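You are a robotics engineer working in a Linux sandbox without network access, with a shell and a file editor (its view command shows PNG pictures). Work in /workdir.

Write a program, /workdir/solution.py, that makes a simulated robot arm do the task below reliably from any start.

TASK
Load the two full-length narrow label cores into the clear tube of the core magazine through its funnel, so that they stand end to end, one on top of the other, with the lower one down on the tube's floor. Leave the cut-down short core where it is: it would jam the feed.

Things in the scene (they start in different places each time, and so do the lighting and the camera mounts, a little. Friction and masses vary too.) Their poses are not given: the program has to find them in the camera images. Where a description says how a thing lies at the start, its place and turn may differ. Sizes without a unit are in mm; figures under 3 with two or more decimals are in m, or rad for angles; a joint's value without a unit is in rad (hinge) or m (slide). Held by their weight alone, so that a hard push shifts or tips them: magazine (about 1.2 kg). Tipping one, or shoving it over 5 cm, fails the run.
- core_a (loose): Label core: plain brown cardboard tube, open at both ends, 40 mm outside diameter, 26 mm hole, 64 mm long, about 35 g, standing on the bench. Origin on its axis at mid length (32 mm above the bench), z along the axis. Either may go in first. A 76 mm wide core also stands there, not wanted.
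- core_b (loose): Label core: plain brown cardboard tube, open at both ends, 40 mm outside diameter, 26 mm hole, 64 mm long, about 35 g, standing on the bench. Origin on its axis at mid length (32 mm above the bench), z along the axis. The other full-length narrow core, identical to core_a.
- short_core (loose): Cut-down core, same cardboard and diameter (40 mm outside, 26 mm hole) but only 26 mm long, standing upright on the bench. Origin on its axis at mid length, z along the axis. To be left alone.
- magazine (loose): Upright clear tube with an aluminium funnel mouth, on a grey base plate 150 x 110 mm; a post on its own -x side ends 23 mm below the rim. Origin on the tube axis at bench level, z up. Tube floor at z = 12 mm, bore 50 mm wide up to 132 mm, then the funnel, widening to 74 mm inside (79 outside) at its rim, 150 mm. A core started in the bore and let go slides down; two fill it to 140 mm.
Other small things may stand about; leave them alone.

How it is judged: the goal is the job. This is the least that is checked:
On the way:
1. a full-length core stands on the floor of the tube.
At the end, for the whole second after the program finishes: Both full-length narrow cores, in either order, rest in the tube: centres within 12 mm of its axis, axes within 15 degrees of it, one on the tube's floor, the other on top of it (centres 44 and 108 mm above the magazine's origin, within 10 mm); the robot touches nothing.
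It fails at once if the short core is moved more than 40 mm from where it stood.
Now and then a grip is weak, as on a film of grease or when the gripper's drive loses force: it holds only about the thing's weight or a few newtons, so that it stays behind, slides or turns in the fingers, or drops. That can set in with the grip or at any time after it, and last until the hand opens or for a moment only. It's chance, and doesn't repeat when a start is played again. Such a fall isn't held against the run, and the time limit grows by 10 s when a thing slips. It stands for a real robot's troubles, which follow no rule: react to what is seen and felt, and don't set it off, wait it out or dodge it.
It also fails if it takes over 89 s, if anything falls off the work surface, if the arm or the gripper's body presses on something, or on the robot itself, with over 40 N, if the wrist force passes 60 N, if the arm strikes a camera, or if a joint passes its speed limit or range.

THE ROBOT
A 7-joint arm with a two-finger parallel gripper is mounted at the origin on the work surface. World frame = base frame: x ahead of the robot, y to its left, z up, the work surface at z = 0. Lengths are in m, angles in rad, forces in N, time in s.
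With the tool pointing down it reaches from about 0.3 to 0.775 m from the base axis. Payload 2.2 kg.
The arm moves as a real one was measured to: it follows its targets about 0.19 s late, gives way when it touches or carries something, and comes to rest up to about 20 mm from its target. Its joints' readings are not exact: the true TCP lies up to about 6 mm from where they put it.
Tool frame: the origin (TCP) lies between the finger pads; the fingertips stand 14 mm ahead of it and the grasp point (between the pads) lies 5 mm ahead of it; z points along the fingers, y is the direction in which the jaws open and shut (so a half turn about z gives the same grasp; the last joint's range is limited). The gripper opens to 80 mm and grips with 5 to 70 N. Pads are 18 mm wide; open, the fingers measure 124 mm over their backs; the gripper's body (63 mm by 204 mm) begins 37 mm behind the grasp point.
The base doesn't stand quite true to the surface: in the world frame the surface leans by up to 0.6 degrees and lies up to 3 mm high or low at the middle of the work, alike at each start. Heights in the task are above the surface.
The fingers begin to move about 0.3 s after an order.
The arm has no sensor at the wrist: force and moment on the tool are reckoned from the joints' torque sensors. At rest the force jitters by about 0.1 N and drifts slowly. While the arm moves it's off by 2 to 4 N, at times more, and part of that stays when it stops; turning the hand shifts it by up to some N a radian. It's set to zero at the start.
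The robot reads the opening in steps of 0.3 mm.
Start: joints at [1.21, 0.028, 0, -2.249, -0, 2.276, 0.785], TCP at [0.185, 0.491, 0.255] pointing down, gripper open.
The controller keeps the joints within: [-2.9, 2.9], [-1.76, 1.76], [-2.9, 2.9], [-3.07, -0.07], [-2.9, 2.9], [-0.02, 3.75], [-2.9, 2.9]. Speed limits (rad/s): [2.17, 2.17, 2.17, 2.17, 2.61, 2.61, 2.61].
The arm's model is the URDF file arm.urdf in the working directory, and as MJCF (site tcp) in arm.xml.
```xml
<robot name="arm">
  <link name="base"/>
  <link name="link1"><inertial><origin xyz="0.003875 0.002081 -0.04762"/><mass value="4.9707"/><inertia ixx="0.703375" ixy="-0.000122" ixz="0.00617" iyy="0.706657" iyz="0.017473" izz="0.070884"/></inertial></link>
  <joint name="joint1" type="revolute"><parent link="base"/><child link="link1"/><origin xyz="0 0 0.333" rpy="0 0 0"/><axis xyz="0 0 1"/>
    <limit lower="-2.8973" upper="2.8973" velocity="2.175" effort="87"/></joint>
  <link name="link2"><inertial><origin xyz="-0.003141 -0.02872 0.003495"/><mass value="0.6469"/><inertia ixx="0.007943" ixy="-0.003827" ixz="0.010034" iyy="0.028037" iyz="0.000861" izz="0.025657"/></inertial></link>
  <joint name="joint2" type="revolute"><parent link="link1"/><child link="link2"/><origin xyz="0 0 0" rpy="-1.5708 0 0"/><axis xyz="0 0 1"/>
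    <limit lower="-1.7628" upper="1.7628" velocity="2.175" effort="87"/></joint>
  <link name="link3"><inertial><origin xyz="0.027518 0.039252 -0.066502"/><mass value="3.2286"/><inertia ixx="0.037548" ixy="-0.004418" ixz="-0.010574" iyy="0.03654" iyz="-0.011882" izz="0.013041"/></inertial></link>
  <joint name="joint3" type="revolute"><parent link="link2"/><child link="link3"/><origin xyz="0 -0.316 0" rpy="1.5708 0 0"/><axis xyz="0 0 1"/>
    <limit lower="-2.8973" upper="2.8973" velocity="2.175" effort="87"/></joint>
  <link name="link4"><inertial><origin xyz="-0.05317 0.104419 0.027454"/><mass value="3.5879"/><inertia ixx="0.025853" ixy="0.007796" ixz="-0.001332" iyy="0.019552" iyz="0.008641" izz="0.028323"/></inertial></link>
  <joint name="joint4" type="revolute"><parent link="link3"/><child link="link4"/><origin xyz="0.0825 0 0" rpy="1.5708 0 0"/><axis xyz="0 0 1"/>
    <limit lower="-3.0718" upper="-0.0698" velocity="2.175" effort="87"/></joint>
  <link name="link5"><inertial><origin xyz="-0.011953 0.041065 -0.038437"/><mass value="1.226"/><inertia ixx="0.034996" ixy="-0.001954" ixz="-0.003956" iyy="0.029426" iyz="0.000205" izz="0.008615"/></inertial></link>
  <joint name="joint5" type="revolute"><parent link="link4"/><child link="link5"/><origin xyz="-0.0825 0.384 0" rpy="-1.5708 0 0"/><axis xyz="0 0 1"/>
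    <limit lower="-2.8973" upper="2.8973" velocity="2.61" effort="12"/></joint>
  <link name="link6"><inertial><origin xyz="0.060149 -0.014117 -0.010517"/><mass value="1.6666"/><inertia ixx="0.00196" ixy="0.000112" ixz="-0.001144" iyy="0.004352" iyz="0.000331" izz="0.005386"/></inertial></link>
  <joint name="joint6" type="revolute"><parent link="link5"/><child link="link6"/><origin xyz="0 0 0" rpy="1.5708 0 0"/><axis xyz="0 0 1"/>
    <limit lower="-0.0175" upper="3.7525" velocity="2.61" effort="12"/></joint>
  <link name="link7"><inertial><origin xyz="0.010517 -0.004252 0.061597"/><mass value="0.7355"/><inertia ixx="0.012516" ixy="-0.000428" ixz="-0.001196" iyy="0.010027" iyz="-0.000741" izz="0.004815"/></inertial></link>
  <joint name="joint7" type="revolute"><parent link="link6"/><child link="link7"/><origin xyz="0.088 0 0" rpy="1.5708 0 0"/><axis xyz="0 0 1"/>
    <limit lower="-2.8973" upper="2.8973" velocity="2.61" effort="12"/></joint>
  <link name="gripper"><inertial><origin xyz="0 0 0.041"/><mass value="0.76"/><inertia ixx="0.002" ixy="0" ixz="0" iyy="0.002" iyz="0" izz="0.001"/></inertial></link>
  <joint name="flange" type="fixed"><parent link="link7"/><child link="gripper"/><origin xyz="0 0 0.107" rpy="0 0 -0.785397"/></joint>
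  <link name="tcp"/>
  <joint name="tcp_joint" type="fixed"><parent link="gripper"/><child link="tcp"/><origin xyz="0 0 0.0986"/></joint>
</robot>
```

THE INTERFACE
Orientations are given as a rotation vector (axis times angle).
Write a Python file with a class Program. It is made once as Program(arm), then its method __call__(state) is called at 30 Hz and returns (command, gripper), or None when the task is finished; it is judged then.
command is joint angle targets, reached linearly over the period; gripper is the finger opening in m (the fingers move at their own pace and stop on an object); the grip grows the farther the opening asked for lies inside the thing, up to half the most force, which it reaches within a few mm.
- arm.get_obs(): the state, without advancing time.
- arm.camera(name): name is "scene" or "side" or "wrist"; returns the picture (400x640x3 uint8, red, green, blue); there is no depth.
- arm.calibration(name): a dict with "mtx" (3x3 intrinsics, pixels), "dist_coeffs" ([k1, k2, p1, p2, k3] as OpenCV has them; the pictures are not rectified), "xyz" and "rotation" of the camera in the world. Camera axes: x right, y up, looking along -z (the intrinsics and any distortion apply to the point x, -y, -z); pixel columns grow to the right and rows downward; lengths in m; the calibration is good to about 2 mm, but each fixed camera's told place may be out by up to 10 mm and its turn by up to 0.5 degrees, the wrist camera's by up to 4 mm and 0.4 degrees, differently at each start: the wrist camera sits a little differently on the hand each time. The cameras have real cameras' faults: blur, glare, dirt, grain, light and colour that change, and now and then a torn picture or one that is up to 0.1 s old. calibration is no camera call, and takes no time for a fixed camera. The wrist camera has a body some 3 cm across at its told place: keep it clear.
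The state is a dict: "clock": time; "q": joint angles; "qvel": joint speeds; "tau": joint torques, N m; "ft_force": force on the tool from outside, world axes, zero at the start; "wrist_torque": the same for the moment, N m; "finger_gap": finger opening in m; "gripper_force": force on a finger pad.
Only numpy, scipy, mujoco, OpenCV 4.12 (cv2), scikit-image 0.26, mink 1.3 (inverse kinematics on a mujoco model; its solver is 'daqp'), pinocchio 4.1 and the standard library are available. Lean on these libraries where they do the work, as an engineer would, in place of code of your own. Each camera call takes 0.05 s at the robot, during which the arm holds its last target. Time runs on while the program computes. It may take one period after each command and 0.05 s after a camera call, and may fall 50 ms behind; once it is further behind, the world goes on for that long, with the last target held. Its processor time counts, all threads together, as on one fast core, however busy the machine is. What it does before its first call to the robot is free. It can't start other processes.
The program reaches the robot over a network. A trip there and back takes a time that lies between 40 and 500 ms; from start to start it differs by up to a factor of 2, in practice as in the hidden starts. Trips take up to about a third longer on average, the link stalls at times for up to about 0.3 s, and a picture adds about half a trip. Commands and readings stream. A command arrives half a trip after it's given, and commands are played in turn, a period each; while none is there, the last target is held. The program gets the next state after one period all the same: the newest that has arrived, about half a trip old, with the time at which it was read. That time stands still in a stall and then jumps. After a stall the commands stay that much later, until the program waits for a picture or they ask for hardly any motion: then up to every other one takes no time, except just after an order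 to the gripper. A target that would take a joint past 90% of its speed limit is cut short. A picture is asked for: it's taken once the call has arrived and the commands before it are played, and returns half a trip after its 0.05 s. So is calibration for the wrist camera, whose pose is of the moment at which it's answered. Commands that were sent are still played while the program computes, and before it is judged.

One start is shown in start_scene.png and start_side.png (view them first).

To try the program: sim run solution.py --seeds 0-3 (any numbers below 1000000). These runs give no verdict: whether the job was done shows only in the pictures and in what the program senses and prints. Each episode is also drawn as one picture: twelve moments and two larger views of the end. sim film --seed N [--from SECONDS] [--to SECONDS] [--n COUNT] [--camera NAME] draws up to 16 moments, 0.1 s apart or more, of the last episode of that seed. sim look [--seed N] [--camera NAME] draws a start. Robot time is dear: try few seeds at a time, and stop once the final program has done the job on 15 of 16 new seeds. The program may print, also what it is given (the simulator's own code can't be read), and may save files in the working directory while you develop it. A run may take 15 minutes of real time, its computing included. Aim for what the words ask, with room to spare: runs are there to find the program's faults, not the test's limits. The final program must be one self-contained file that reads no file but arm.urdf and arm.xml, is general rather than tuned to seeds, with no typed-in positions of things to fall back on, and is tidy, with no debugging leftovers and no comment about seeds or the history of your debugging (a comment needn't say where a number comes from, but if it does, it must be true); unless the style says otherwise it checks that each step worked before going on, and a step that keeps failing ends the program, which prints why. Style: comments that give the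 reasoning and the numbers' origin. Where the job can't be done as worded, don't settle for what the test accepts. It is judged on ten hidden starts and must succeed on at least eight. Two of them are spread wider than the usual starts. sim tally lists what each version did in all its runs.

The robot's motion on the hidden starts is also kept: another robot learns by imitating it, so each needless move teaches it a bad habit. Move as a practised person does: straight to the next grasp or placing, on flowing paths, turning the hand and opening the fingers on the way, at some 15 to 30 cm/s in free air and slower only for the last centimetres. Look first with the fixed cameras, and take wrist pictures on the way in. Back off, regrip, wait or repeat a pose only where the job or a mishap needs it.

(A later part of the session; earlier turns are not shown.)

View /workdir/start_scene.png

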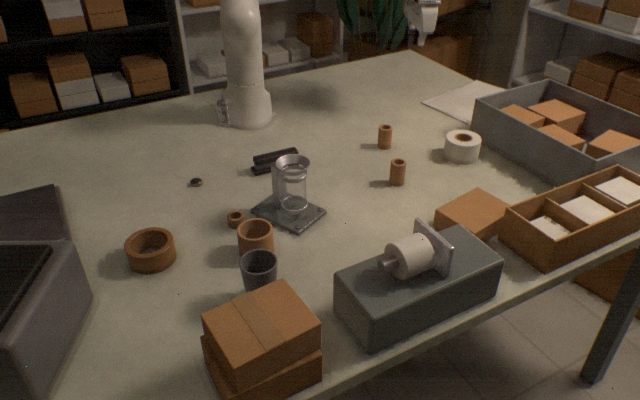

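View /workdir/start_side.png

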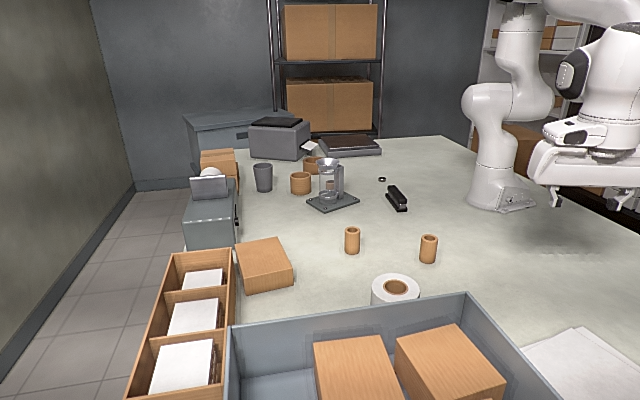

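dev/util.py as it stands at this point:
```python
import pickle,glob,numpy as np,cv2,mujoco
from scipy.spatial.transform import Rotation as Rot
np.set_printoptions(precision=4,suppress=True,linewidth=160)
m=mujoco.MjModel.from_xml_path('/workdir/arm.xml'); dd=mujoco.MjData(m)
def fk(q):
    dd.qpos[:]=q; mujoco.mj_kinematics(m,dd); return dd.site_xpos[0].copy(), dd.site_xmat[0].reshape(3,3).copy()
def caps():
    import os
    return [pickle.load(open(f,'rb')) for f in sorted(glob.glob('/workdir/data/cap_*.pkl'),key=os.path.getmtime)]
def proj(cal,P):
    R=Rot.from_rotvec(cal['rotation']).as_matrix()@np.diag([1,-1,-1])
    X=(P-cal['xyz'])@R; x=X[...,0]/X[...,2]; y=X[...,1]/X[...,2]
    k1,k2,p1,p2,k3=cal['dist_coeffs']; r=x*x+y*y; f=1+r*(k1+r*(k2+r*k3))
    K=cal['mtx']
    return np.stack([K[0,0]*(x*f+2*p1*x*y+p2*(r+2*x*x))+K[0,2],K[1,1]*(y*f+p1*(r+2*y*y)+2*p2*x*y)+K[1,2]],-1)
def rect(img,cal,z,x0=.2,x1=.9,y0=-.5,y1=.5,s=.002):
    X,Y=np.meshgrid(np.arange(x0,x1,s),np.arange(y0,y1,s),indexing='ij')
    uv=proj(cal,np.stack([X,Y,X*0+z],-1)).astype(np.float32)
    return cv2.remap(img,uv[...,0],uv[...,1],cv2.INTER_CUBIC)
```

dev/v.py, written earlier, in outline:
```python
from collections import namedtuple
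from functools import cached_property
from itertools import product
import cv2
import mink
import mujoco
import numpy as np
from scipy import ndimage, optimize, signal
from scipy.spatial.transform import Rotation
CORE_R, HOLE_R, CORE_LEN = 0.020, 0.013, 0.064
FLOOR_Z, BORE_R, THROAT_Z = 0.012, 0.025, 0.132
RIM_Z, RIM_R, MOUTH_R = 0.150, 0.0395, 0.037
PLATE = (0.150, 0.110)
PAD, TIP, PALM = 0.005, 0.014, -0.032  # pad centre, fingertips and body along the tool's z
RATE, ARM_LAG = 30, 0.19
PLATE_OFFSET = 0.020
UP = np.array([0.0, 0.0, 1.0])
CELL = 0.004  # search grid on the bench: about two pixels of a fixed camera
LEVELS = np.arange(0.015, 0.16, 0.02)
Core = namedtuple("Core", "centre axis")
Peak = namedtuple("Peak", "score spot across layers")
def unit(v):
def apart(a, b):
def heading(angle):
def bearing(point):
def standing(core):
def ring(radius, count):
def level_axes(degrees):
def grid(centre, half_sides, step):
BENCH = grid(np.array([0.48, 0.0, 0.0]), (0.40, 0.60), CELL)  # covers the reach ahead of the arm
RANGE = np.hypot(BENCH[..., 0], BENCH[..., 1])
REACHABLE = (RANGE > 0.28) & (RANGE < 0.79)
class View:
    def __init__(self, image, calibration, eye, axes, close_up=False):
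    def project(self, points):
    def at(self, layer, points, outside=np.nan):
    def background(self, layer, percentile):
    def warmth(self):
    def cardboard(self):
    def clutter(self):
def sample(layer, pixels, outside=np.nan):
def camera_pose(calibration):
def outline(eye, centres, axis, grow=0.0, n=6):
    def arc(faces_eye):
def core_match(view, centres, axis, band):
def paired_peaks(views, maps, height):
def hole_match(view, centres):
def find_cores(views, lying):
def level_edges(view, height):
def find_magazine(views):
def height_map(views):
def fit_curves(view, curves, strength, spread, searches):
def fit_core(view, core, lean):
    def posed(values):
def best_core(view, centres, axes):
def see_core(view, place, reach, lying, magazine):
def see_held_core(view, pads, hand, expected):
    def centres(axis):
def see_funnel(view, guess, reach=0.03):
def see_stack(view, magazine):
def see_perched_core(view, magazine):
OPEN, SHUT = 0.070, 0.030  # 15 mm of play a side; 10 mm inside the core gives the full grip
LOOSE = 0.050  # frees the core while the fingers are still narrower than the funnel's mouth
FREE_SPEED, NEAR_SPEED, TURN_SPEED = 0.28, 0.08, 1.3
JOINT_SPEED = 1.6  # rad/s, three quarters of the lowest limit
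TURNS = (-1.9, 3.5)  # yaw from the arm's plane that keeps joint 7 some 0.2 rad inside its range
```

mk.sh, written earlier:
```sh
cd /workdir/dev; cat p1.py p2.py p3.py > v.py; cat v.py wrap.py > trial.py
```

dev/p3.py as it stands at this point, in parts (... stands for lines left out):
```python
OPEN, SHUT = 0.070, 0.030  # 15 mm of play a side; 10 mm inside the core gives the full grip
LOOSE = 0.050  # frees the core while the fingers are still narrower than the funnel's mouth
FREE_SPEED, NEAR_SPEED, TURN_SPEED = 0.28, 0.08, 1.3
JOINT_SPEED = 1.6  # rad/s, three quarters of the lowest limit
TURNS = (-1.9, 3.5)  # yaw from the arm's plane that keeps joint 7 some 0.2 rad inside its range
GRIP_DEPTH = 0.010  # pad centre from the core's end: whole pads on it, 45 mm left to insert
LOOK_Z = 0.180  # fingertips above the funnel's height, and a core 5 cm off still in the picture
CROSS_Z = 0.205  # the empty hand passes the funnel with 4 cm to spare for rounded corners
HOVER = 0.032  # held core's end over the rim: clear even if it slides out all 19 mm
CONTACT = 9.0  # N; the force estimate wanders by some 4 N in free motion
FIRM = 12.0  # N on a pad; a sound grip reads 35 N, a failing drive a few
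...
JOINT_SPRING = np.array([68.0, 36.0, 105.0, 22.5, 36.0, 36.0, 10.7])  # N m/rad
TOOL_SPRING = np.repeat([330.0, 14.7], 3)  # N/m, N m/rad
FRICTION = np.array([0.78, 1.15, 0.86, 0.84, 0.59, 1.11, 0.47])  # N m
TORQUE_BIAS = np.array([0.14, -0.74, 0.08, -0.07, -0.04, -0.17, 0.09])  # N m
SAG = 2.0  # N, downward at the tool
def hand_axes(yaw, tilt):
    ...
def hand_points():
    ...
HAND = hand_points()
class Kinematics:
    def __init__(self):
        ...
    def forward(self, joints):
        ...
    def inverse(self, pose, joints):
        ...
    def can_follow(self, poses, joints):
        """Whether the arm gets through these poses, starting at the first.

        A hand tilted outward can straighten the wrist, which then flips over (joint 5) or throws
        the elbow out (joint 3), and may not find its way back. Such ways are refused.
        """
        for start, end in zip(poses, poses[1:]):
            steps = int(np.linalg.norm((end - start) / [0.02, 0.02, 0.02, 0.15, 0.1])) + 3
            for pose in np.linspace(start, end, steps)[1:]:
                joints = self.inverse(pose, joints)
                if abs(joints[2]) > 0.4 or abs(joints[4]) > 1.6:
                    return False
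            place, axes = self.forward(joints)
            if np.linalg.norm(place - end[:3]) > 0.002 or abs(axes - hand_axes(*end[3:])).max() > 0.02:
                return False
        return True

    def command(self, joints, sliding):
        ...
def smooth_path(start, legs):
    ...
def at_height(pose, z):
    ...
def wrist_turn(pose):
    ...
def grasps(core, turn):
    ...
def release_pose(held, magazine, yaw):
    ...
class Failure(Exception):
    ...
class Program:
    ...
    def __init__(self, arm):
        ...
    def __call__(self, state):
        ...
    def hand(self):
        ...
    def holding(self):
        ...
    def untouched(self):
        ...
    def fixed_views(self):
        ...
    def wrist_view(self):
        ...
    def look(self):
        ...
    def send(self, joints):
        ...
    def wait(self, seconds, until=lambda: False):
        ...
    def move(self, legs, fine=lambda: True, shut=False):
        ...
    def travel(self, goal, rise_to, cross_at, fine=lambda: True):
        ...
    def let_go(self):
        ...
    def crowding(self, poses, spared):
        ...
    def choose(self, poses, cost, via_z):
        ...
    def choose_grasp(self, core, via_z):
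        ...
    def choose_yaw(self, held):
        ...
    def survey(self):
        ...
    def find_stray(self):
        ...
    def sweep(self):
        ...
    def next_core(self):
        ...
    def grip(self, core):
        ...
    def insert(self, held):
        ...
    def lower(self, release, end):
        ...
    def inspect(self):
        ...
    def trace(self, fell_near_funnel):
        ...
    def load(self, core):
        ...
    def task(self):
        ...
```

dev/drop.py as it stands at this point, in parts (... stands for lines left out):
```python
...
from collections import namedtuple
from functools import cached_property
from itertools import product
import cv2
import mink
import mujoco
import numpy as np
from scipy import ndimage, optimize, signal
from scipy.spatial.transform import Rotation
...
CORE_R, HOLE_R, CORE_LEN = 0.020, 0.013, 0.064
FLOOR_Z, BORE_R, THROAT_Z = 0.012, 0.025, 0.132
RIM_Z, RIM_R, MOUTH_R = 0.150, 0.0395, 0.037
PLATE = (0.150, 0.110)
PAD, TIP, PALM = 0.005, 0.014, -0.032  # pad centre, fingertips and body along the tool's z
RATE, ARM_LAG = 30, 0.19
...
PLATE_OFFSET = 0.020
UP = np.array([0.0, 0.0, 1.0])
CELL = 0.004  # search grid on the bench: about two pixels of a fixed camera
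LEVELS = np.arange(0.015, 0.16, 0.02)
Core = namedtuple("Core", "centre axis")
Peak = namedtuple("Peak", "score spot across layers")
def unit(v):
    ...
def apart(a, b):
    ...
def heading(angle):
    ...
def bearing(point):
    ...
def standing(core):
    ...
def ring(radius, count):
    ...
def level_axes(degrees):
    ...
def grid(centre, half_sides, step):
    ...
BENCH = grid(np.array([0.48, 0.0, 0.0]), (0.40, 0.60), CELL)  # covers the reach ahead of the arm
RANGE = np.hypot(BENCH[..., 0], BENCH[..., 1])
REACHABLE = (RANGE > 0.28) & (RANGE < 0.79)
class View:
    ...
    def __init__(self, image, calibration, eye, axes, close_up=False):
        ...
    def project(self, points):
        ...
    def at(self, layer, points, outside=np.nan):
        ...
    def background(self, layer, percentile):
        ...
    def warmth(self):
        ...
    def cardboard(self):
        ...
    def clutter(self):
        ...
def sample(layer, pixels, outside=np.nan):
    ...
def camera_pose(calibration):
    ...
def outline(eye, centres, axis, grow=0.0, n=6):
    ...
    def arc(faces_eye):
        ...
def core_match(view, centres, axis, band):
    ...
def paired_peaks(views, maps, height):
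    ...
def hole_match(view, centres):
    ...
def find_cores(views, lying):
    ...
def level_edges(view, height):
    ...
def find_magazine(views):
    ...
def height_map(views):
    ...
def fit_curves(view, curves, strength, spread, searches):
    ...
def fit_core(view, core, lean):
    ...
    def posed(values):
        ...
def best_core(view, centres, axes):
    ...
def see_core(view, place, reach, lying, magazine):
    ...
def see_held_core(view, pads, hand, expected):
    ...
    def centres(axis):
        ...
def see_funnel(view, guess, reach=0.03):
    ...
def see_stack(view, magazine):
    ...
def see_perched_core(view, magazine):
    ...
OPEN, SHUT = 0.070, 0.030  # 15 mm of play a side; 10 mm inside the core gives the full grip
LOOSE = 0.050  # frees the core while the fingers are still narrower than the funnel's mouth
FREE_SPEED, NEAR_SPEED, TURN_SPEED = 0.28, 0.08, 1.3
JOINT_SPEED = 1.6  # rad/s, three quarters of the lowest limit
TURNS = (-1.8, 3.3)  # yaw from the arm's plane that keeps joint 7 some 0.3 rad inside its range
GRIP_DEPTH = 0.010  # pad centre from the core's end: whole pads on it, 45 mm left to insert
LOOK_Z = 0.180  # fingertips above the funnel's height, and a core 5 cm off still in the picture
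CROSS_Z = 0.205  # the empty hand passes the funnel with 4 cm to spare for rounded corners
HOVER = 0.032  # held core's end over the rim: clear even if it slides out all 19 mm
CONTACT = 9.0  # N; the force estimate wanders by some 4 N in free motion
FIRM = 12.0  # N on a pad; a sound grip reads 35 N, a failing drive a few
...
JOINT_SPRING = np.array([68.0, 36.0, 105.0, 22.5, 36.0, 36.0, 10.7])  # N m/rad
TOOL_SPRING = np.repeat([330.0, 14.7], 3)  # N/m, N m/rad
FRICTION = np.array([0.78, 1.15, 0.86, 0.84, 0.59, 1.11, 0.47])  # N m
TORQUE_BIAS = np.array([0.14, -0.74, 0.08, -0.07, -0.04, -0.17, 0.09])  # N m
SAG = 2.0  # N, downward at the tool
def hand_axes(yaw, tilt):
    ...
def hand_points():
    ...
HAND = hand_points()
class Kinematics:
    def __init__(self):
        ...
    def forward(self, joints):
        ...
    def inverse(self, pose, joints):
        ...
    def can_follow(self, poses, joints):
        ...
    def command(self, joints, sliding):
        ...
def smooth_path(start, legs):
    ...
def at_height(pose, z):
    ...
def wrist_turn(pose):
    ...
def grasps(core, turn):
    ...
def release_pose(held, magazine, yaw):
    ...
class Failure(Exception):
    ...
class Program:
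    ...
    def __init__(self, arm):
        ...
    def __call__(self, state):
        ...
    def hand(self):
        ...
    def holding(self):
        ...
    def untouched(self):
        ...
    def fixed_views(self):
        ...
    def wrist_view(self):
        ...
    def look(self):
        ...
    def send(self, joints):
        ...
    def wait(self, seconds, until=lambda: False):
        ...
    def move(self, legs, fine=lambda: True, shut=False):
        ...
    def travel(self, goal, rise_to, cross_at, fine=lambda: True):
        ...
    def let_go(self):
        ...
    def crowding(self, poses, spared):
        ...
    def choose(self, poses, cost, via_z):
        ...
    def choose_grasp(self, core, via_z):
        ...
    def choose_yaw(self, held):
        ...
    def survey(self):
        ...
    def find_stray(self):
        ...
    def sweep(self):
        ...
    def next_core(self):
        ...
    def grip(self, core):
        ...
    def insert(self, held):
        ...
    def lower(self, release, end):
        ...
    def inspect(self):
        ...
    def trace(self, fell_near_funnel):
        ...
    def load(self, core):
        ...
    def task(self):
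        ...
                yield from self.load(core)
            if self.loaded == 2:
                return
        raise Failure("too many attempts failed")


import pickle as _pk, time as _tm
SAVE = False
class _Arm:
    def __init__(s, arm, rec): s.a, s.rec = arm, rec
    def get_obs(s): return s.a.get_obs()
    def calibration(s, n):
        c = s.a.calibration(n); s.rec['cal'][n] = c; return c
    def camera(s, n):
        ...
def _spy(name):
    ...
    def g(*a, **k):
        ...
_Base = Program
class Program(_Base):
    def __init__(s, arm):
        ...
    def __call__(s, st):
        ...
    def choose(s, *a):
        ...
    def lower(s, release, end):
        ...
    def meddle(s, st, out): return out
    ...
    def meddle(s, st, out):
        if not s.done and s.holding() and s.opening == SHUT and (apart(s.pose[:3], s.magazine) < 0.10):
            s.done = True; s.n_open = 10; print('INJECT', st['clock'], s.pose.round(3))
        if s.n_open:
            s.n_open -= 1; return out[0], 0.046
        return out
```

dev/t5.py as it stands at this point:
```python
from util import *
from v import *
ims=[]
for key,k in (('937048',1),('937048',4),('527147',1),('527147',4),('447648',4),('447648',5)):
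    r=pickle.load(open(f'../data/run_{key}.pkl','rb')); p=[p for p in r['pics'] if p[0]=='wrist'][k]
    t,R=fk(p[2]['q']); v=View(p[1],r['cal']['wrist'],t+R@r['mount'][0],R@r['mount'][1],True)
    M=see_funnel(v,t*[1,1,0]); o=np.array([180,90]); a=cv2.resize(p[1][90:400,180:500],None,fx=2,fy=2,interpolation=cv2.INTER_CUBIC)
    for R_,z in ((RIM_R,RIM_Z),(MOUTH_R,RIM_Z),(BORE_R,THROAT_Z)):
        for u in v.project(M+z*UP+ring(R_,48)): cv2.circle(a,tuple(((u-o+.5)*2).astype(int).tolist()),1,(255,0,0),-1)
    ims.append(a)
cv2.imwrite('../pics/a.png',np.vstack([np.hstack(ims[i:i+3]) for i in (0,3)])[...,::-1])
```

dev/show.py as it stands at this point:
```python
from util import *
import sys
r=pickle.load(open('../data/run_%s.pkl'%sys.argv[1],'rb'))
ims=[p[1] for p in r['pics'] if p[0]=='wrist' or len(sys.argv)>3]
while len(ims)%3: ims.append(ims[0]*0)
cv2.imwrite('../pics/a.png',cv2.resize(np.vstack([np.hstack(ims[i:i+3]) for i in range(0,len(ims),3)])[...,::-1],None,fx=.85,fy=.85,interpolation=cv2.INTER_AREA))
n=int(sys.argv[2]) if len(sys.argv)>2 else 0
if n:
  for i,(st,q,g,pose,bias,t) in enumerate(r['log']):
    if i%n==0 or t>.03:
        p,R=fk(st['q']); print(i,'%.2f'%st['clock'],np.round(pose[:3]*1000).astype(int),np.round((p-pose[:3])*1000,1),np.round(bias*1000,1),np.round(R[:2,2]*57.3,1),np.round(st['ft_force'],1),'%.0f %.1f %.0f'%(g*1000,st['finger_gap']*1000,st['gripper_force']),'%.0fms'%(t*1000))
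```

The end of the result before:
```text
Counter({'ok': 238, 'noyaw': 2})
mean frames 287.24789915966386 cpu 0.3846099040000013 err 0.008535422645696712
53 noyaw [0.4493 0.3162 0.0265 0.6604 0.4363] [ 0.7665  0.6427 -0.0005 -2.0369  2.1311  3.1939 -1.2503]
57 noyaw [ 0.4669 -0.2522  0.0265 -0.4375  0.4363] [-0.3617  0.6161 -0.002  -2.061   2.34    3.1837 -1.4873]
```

```bash
cd /workdir/dev; sed -i 's/if abs(joints\[2\]) > 0.4 or abs(joints\[4\]) > 1.6:/if abs(joints[2]) > 0.4 or abs(joints[4]) > 1.6 or abs(joints[5] - np.pi) < 0.04:/' p3.py; sh mk.sh; OMP_NUM_THREADS=1 python t10.py
```

```text
Counter({'ok': 240})
mean frames 288.1958333333333 cpu 0.42810325700000007 err 0.008535422645696712
```

```bash
cd /workdir/dev; sh mk.sh "apart(s.pose[:3], s.magazine) < 0.10"; sed 's/^SAVE = False/SAVE = True/' drop.py > drop_near.py; sh mk.sh "apart(s.pose[:3], s.magazine) < 0.018 and s.loaded == int(s.magazine[0] > .62)"; cp drop.py drop_over.py;  sh mk.sh "s.loaded == 1 and s.pose[2] > .19"; cd ..; sim run dev/drop_near.py --seeds 17; sim run dev/drop_over.py --seeds 19-20; sim run dev/drop.py --seeds 21-22
```

```text
seed 17: ran (71.59 s, 4.24 s of it while the program computed)
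  peaks (forces smoothed over 0.04 s; joint_speed as a share of its limit): {'wrist_N': 17.07, 'joint_speed': 0.59}
  printed:
    find_magazine [(1.54, [0.433, 0.083, 0.075]), (0.64, [0.784, 0.096, 0.075]), (0.6, [0.28, 0.6, 0.075])]
    find_cores [(1.42, [0.562, 0.328, 0.032]), (1.34, [0.509, -0.238, 0.032]), (0.27, [0.464, -0.429, 0.032])]
    t=0.0 choose [0.562 0.328 0.059 2.428 0.   ]
       best 0.79   fit_core 1.00 [0.564 0.33  0.032] [-0.  0.  1.]
    t=3.6 choose [0.564 0.33  0.059 2.429 0.   ]
    t=5.5 choose [0.433 0.082 0.174 2.088 0.003]
    INJECT 6.8083 [4.780e-01 1.680e-01 2.400e-01 2.207e+00 2.000e-03]
    The core slipped from the fingers; looking for it.
       rim share 0.94   see_funnel [ 0.4317  0.0835 -0.0022]
       see_stack 0
       best 0.00   rim share 0.99   see_funnel [ 0.4303  0.084  -0.0008]
       see_stack 0
       best 0.00find_cores [(1.72, [0.506, -0.239, 0.02]), (1.46, [0.51, -0.237, 0.032]), (1.29, [0.552, 0.223, 0.02])]
    [([0.7, 0.8], 5.2), ([0.4, 0.8], 4.4), ([1.0, 0.8], 5.2), ([0.7, 0.6], 4.1), ([0.4, 0.6], 3.9), ([1.0, 0.6], 4.6), ([0.7, 0.4], 1.6), ([0.4, 0.4], 1.7), ([1.0, 0.4], 2.2), ([3.8, 0.8], 1.7), ([3.5, 0.8], 1.9), ([3.8, 0.6], 1.5), ([3.5, 0.6], 1.8), ([3.8, 0.4], 1.4), ([3.5, 0.4], 1.7)]
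    t=10.1 choose [0.568 0.237 0.027 3.84  0.436]
       best 0.58   fit_core 0.83 [0.555 0.222 0.02 ] [ 0.79  0.62 -0.04]
    [([0.7, 0.7], 5.4), ([0.4, 0.7], 4.0), ([1.0, 0.7], 5.3), ([0.7, 0.6], 3.7), ([0.4, 0.6], 3.5), ([1.0, 0.6], 4.4), ([0.7, 0.4], 1.2), ([0.4, 0.4], 1.3), ([1.0, 0.4], 1.8), ([3.8, 0.8], 1.7), ([3.5, 0.8], 2.0), ([3.8, 0.7], 1.6), ([3.5, 0.7], 1.9), ([3.8, 0.5], 1.5), ([3.5, 0.5], 1.8)]
    t=13.6 choose [0.571 0.235 0.026 3.806 0.476]
    The grasp failed; looking again.
    [([0.7, 0.7], 5.4), ([0.4, 0.7], 4.0), ([1.0, 0.7], 5.3), ([0.7, 0.6], 3.7), ([0.4, 0.6], 3.5), ([1.0, 0.6], 4.4), ([0.7, 0.4], 1.2), ([0.4, 0.4], 1.3), ([1.0, 0.4], 1.8), ([3.8, 0.8], 1.7), ([3.5, 0.8], 2.0), ([3.8, 0.7], 4.6), ([3.5, 0.7], 1.9), ([3.8, 0.5], 4.5), ([3.5, 0.5], 1.8)]
    t=17.8 choose [0.572 0.236 0.025 3.806 0.825]
       best 0.81   fit_core 0.84 [0.554 0.216 0.022] [ 0.85  0.52 -0.03]
    [([0.6, 0.8], 5.4), ([0.3, 0.8], 4.0), ([0.9, 0.8], 6.4), ([0.6, 0.6], 4.3), ([0.3, 0.6], 3.0), ([0.9, 0.6], 5.2), ([0.6, 0.4], 1.4), ([0.3, 0.4], 1.8), ([0.9, 0.4], 2.3), ([3.7, 0.8], 1.6), ([3.4, 0.8], 1.9), ([3.7, 0.6], 4.5), ([3.4, 0.6], 1.9), ([3.7, 0.5], 4.4), ([3.4, 0.5], 1.7)]
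    t=19.9 choose [0.573 0.228 0.027 3.693 0.811]
    The grasp failed; looking again.
    [([0.6, 0.8], 5.4), ([0.3, 0.8], 4.0), ([0.9, 0.8], 6.4), ([0.6, 0.6], 4.3), ([0.3, 0.6], 3.0), ([0.9, 0.6], 5.2), ([0.6, 0.4], 1.4), ([0.3, 0.4], 1.8), ([0.9, 0.4], 2.3), ([3.7, 0.8], 4.6), ([3.4, 0.8], 4.9), ([3.7, 0.6], 7.5), ([3.4, 0.6], 1.9), ([3.7, 0.5], 4.4), ([3.4, 0.5], 1.7)]
    t=22.6 choose [0.572 0.226 0.028 3.393 0.462]
       best 0.81   fit_core 0.84 [0.554 0.217 0.021] [ 0.85  0.52 -0.04]
    [([0.5, 0.7], 5.3), ([0.2, 0.7], 3.8), ([0.8, 0.7], 6.3), ([0.5, 0.6], 4.1), ([0.2, 0.6], 2.8), ([0.8, 0.6], 4.9), ([0.5, 0.4], 1.3), ([0.2, 0.4], 1.7), ([0.8, 0.4], 2.2), ([3.7, 0.8], 4.7), ([3.4, 0.8], 5.0), ([3.7, 0.6], 7.5), ([3.4, 0.6], 1.9), ([3.7, 0.5], 4.4), ([3.4, 0.5], 1.8)]
    t=25.3 choose [0.572 0.228 0.027 3.389 0.472]
    The grasp failed; looking again.
    [([0.5, 0.7], 5.3), ([0.2, 0.7], 3.8), ([0.8, 0.7], 6.3), ([0.5, 0.6], 4.1), ([0.2, 0.6], 2.8), ([0.8, 0.6], 4.9), ([0.5, 0.4], 1.3), ([0.2, 0.4], 1.7), ([0.8, 0.4], 2.2), ([3.7, 0.8], 4.7), ([3.4, 0.8], 5.0), ([3.7, 0.6], 7.5), ([3.4, 0.6], 4.9), ([3.7, 0.5], 4.4), ([3.4, 0.5], 4.8)]
    t=27.6 choose [0.536 0.206 0.029 0.848 0.401]
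       best 1.00   fit_core 1.00 [0.559 0.221 0.019] [ 0.86  0.52 -0.  ]
    [([0.5, 0.8], 5.1), ([0.2, 0.8], 3.6), ([0.8, 0.8], 6.1), ([0.5, 0.6], 3.9), ([0.2, 0.6], 2.4), ([0.8, 0.6], 4.9), ([0.5, 0.4], 1.1), ([0.2, 0.4], 1.5), ([0.8, 0.4], 2.0), ([3.7, 0.8], 4.7), ([3.4, 0.8], 5.0), ([3.7, 0.6], 7.6), ([3.4, 0.6], 4.9), ([3.7, 0.4], 4.5), ([3.4, 0.4], 4.8)]
    t=31.6 choose [0.541 0.21  0.026 0.845 0.434]
    t=36.6 choose [ 0.436  0.088  0.175  0.668 -1.136]
       best 0.12   fit_core 0.30 [0.437 0.088 0.187] [ 0.01  0.01 -1.  ]
       best 0.16   fit_core 0.49 [0.436 0.086 0.185] [-0.36 -0.46 -0.81]
       rim share 0.75   see_funnel [4.388e-01 8.250e-02 4.000e-04]
       best 0.14   fit_core 0.50 [0.448 0.091 0.195] [ 0.01 -0.   -1.  ]
       best 0.16   fit_core 0.48 [0.427 0.072 0.181] [-0.61 -0.54 -0.58]
       rim share 0.93   see_funnel [ 0.4345  0.0803 -0.0026]
    t=44.7 lowered False [-3.4  2.7 12. ]
       best 0.14   fit_core 0.33 [0.446 0.088 0.191] [ 0.02  0.   -1.  ]
       best 0.16   fit_core 0.44 [0.442 0.085 0.189] [-0.36 -0.46 -0.81]
       rim share 0.82   see_funnel [ 0.4347  0.0792 -0.0015]
    t=49.0 lowered False [-2.1  2.6 10.9]
       best 0.14   fit_core 0.28 [0.445 0.086 0.192] [ 0.02  0.   -1.  ]
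       best 0.17   fit_core 0.37 [0.427 0.073 0.18 ] [-0.57 -0.51 -0.64]
       rim share 0.84   see_funnel [ 0.4344  0.079  -0.0016]
    t=53.3 lowered False [-1.9  2.6  6.9]
       best 0.14   fit_core 0.44 [0.447 0.088 0.193] [ 0.01  0.   -1.  ]
       best 0.17   fit_core 0.48 [0.427 0.07  0.179] [-0.62 -0.54 -0.58]
       rim share 0.88   see_funnel [ 0.4345  0.0786 -0.0019]
    t=56.5 lowered True [-0.5  0.7  6.2]
       see_stack 0
       rim share 0.98   see_funnel [ 0.4349  0.084  -0.0011]
       see_stack 1
    t=59.8 choose [ 0.509 -0.238  0.059  0.032  0.   ]
       best 1.00   fit_core 1.00 [ 0.51  -0.24   0.033] [0.   0.01 1.  ]
    t=62.3 choose [ 0.51 -0.24  0.06  0.03  0.  ]
    t=64.1 choose [ 0.434  0.083  0.173  0.66  -0.003]
       best 0.46   fit_core 1.00 [0.433 0.087 0.217] [-0.   -0.01 -1.  ]
       rim share 0.97   see_funnel [0.4365 0.0839 0.001 ]
    t=68.2 lowered True [-1.6  1.3  8.7]
       rim share 1.00   see_funnel [ 4.349e-01  8.380e-02 -1.000e-04]
       see_stack 2
    key 595948
seed 17 drawn, picture: /workdir/pics/film_47_17.png
1 run
seed 19: ran (27.35 s, 0.57 s of it while the program computed)
  peaks (forces smoothed over 0.04 s; joint_speed as a share of its limit): {'wrist_N': 2.09, 'joint_speed': 0.48}
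  printed:
    find_magazine [(1.78, [0.6, -0.046, 0.075]), (0.95, [0.542, -0.106, 0.075]), (0.74, [0.56, -0.288, 0.075])]
    find_cores [(1.17, [0.41, -0.355, 0.032]), (1.11, [0.689, -0.176, 0.032]), (0.24, [0.626, 0.293, 0.032])]
    t=0.0 choose [ 0.41  -0.355  0.059 -0.914  0.   ]
       best 1.00   fit_core 1.00 [ 0.402 -0.355  0.031] [0. 0. 1.]
    t=5.2 choose [ 0.402 -0.355  0.058 -0.924  0.   ]
    t=7.0 choose [ 0.599 -0.046  0.174 -0.276 -0.001]
    The core slipped from the fingers; looking for it.
    t=8.5 choose [ 0.402 -0.355  0.058 -0.926  0.   ]
       best 1.00   fit_core 1.00 [ 0.402 -0.356  0.03 ] [0. 0. 1.]
    t=9.5 choose [ 0.402 -0.356  0.057 -0.926  0.   ]
    t=11.4 choose [ 0.599 -0.046  0.174 -0.278 -0.002]
    INJECT 13.3333 [ 0.591 -0.059  0.252 -0.305 -0.002]
       best 0.01   fit_core 0.12 [ 0.587 -0.045  0.218] [-0.01 -0.   -1.  ]
       best 0.06   fit_core 0.00 [ 0.584 -0.038  0.231] [-0.52  0.15 -0.84]
       rim share 0.99   see_funnel [ 0.5979 -0.046  -0.0013]
    The core slipped from the fingers; looking for it.
       rim share 0.96   see_funnel [ 0.5991 -0.0467  0.0008]
       see_stack 1
    t=16.2 choose [ 0.689 -0.176  0.059 -0.452  0.   ]
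       best 1.00   fit_core 1.00 [ 0.681 -0.184  0.032] [0.   0.01 1.  ]
    t=18.0 choose [ 0.681 -0.183  0.059 -1.365  0.   ]
    t=20.5 choose [ 0.599 -0.046  0.175 -1.18  -0.008]
       best 0.57   fit_core 1.00 [ 0.601 -0.043  0.214] [-0.01 -0.01 -1.  ]
       rim share 0.99   see_funnel [ 0.5996 -0.0474 -0.0018]
    t=24.1 lowered True [-2.1 -0.6  8.4]
       rim share 1.00   see_funnel [ 0.5992 -0.0463 -0.0019]
       see_stack 2
    key 814076
seed 20: ran (27.62 s, 0.4 s of it while the program computed)
  peaks (forces smoothed over 0.04 s; joint_speed as a share of its limit): {'wrist_N': 1.98, 'joint_speed': 0.29}
  printed:
    find_magazine [(1.92, [0.667, -0.086, 0.075]), (1.12, [0.586, -0.071, 0.075]), (0.92, [0.573, -0.146, 0.075])]
    find_cores [(1.6, [0.408, -0.358, 0.032]), (1.37, [0.596, 0.236, 0.032]), (0.3, [0.512, -0.474, 0.032])]
    t=0.0 choose [0.596 0.236 0.059 0.377 0.   ]
       best 1.00   fit_core 1.00 [0.59  0.236 0.031] [0. 0. 1.]
    t=4.2 choose [0.59  0.236 0.058 0.381 0.   ]
    t=6.1 choose [ 0.666 -0.086  0.174 -0.128 -0.001]
       best 0.57   fit_core 0.97 [ 0.663 -0.089  0.216] [-0.01  0.   -1.  ]
       rim share 0.99   see_funnel [ 0.6574 -0.0799 -0.0007]
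    t=10.5 lowered True [-0.8 -0.2  8.8]
       see_stack 1
    t=11.6 choose [ 0.408 -0.358  0.059 -0.727  0.   ]
       best 1.00   fit_core 1.00 [ 0.396 -0.358  0.031] [0. 0. 1.]
    t=14.3 choose [ 0.396 -0.358  0.058 -0.743  0.   ]
    t=16.3 choose [ 0.657 -0.08   0.173 -0.128 -0.001]
    The core slipped from the fingers; looking for it.
    t=17.9 choose [ 0.396 -0.358  0.058 -0.752  0.   ]
       best 1.00   fit_core 1.00 [ 0.394 -0.36   0.032] [0. 0. 1.]
    t=19.1 choose [ 0.394 -0.36   0.059 -0.757  0.   ]
    t=21.1 choose [ 0.657 -0.08   0.173 -0.137 -0.001]
    INJECT 23.1083 [ 0.648 -0.089  0.251 -0.158 -0.   ]
    The core slipped from the fingers; looking for it.
       rim share 0.99   see_funnel [ 6.568e-01 -8.160e-02 -4.000e-04]
       see_stack 2
    key 224957
seed 19 drawn, picture: /workdir/pics/film_49_19.png
seed 20 drawn, picture: /workdir/pics/film_49_20.png
2 run
seed 21: ran (35.96 s, 1.4 s of it while the program computed)
  peaks (forces smoothed over 0.04 s; joint_speed as a share of its limit): {'wrist_N': 4.83, 'joint_speed': 0.53}
  printed:
    find_magazine [(1.77, [0.643, -0.002, 0.075]), (1.05, [0.595, 0.018, 0.075]), (1.04, [0.552, -0.06, 0.075])]
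    find_cores [(1.48, [0.418, -0.158, 0.032]), (0.56, [0.496, 0.296, 0.032]), (0.29, [0.474, -0.438, 0.032])]
    t=0.0 choose [0.496 0.296 0.059 0.538 0.   ]
       best 0.65   fit_core 1.00 [0.503 0.288 0.031] [-0.    0.01  1.  ]
    t=3.3 choose [0.503 0.288 0.058 0.519 0.   ]
    t=5.2 choose [ 0.643 -0.002  0.174 -0.003  0.002]
       best 0.50   fit_core 0.95 [ 0.637 -0.005  0.213] [-0.01 -0.   -1.  ]
       rim share 0.88   see_funnel [ 0.6505 -0.0102  0.0036]
    t=9.3 lowered True [-2.2 -0.3  6.7]
       see_stack 1
    t=10.4 choose [ 0.418 -0.158  0.059 -0.348  0.   ]
       best 0.75   fit_core 1.00 [ 0.425 -0.167  0.031] [0.   0.01 1.  ]
    t=12.6 choose [ 0.425 -0.167  0.058 -0.362  0.   ]
    t=14.5 choose [ 0.65  -0.01   0.178 -0.003 -0.003]
    INJECT 15.2417 [ 0.458 -0.144  0.193 -0.309 -0.   ]
    The core slipped from the fingers; looking for it.
    find_cores [(0.76, [0.544, -0.141, 0.02]), (0.66, [0.505, -0.454, 0.02]), (0.34, [0.452, -0.483, 0.02])]
    t=16.6 choose [ 0.561 -0.156  0.026  2.143  0.785]
       best 1.00   fit_core 1.00 [ 0.553 -0.15   0.019] [-0.73  0.69  0.  ]
    t=20.2 choose [ 0.568 -0.165  0.025  2.082  0.439]
    t=24.9 choose [ 0.647 -0.005  0.179  2.149 -1.127]
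       best 0.14   fit_core 0.31 [ 0.641 -0.     0.195] [-0.    0.01 -1.  ]
       best 0.17   fit_core 0.20 [ 0.652 -0.016  0.172] [ 0.42 -0.44 -0.8 ]
       rim share 0.80   see_funnel [ 0.6505 -0.0082  0.0016]
       best 0.14   fit_core 0.33 [0.642 0.    0.195] [-0.    0.01 -1.  ]
       best 0.15   fit_core 0.20 [ 0.651 -0.014  0.174] [ 0.3  -0.36 -0.88]
       rim share 0.86   see_funnel [ 6.487e-01 -7.700e-03  5.000e-04]
    t=31.4 lowered True [4.2 2.7 5.9]
       rim share 1.00   see_funnel [ 6.461e-01 -7.700e-03 -6.000e-04]
       see_stack 2
    key 093214
seed 22: stopped at 38.33 s: the arm or the gripper's body pressed on something with over 40 N (gripper body/arm wrist3 on magazine_c15) (38.33 s, 0.88 s of it while the program computed)
  peaks (forces smoothed over 0.04 s; joint_speed as a share of its limit): {'wrist_N': 34.14, 'joint_speed': 0.55}
  printed:
    find_magazine [(1.94, [0.542, -0.016, 0.075]), (0.99, [0.55, -0.095, 0.075]), (0.95, [0.595, 0.504, 0.075])]
    find_cores [(1.28, [0.601, 0.315, 0.032]), (0.95, [0.5, 0.356, 0.032]), (0.28, [0.488, -0.45, 0.032])]
    t=0.0 choose [0.5   0.356 0.059 0.619 0.   ]
       best 0.86   fit_core 1.00 [0.504 0.355 0.029] [-0.    0.01  1.  ]
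    t=3.6 choose [0.504 0.355 0.056 0.614 0.   ]
    t=5.7 choose [ 0.541 -0.016  0.174 -0.03   0.001]
       best 0.52   fit_core 1.00 [ 0.539 -0.019  0.215] [-0.01 -0.01 -1.  ]
       rim share 0.97   see_funnel [ 0.5438 -0.0183 -0.003 ]
    t=10.1 lowered True [-1.5 -1.  12. ]
       see_stack 1
    t=11.2 choose [0.601 0.315 0.059 0.487 0.   ]
       best 0.50   fit_core 1.00 [0.607 0.311 0.03 ] [-0.    0.01  1.  ]
    t=13.8 choose [0.607 0.311 0.057 0.477 0.   ]
    t=15.8 choose [ 0.542 -0.018  0.171 -0.03  -0.   ]
    INJECT 16.6333 [ 0.597  0.263  0.191  0.403 -0.   ]
    The core slipped from the fingers; looking for it.
    find_cores [(1.01, [0.569, 0.126, 0.02]), (0.61, [0.668, -0.192, 0.02]), (0.57, [0.497, -0.474, 0.02])]
    t=18.1 choose [0.559 0.108 0.027 1.047 0.436]
       best 0.69   fit_core 1.00 [0.571 0.125 0.016] [ 0.36  0.93 -0.  ]
    t=21.1 choose [0.563 0.105 0.023 1.199 0.432]
    The grasp failed; looking again.
    t=23.1 choose [0.563 0.105 0.023 0.899 0.432]
       best 0.59   fit_core 1.00 [0.571 0.124 0.014] [ 0.37  0.93 -0.01]
    t=25.5 choose [0.563 0.105 0.02  0.887 0.427]
    The grasp failed; looking again.
    t=27.6 choose [0.564 0.104 0.02  1.487 0.427]
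       best 0.76   fit_core 1.00 [0.571 0.123 0.014] [ 0.36  0.93 -0.01]
    t=29.7 choose [0.564 0.103 0.021 1.507 0.431]
    The grasp failed; looking again.
    t=33.8 choose [0.563 0.102 0.02  1.207 0.78 ]
       best 0.84   fit_core 1.00 [0.572 0.125 0.014] [ 0.33  0.94 -0.  ]
    t=36.2 choose [0.565 0.104 0.02  1.231 0.782]
seed 21 drawn, picture: /workdir/pics/film_51_21.png
seed 22 drawn, picture: /workdir/pics/film_51_22.png
2 run
```

```bash
cd /workdir/dev; python - <<'E'
from util import *
from v import *
ims=[]
for key in ('595948','093214'):
    r=pickle.load(open(f'../data/run_{key}.pkl','rb'))
    for p in r['pics']:
        t,R=fk(p[2]['q'])
        if p[0]!='wrist' or p[2]['finger_gap']>.045 or R[2,2]<-.95: continue
        v=View(p[1],r['cal']['wrist'],t+R@r['mount'][0],R@r['mount'][1],True); a=p[1].copy()
        for u in v.project(outline(v.eye,t+PAD*R[:,2]-.019*UP,-UP,n=16)): cv2.circle(a,tuple(u.astype(int).tolist()),2,(0,255,0),-1)
        ims.append(np.hstack([a,np.repeat((v.cardboard*255).astype(np.uint8)[...,None],3,2),np.repeat(np.clip(v.warmth*200+60,0,255).astype(np.uint8)[...,None],3,2)])); break
cv2.imwrite('../pics/a.png',np.vstack(ims)[...,::-1])
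E
```

View /workdir/pics/a.png

View /workdir/pics/film_51_22.png

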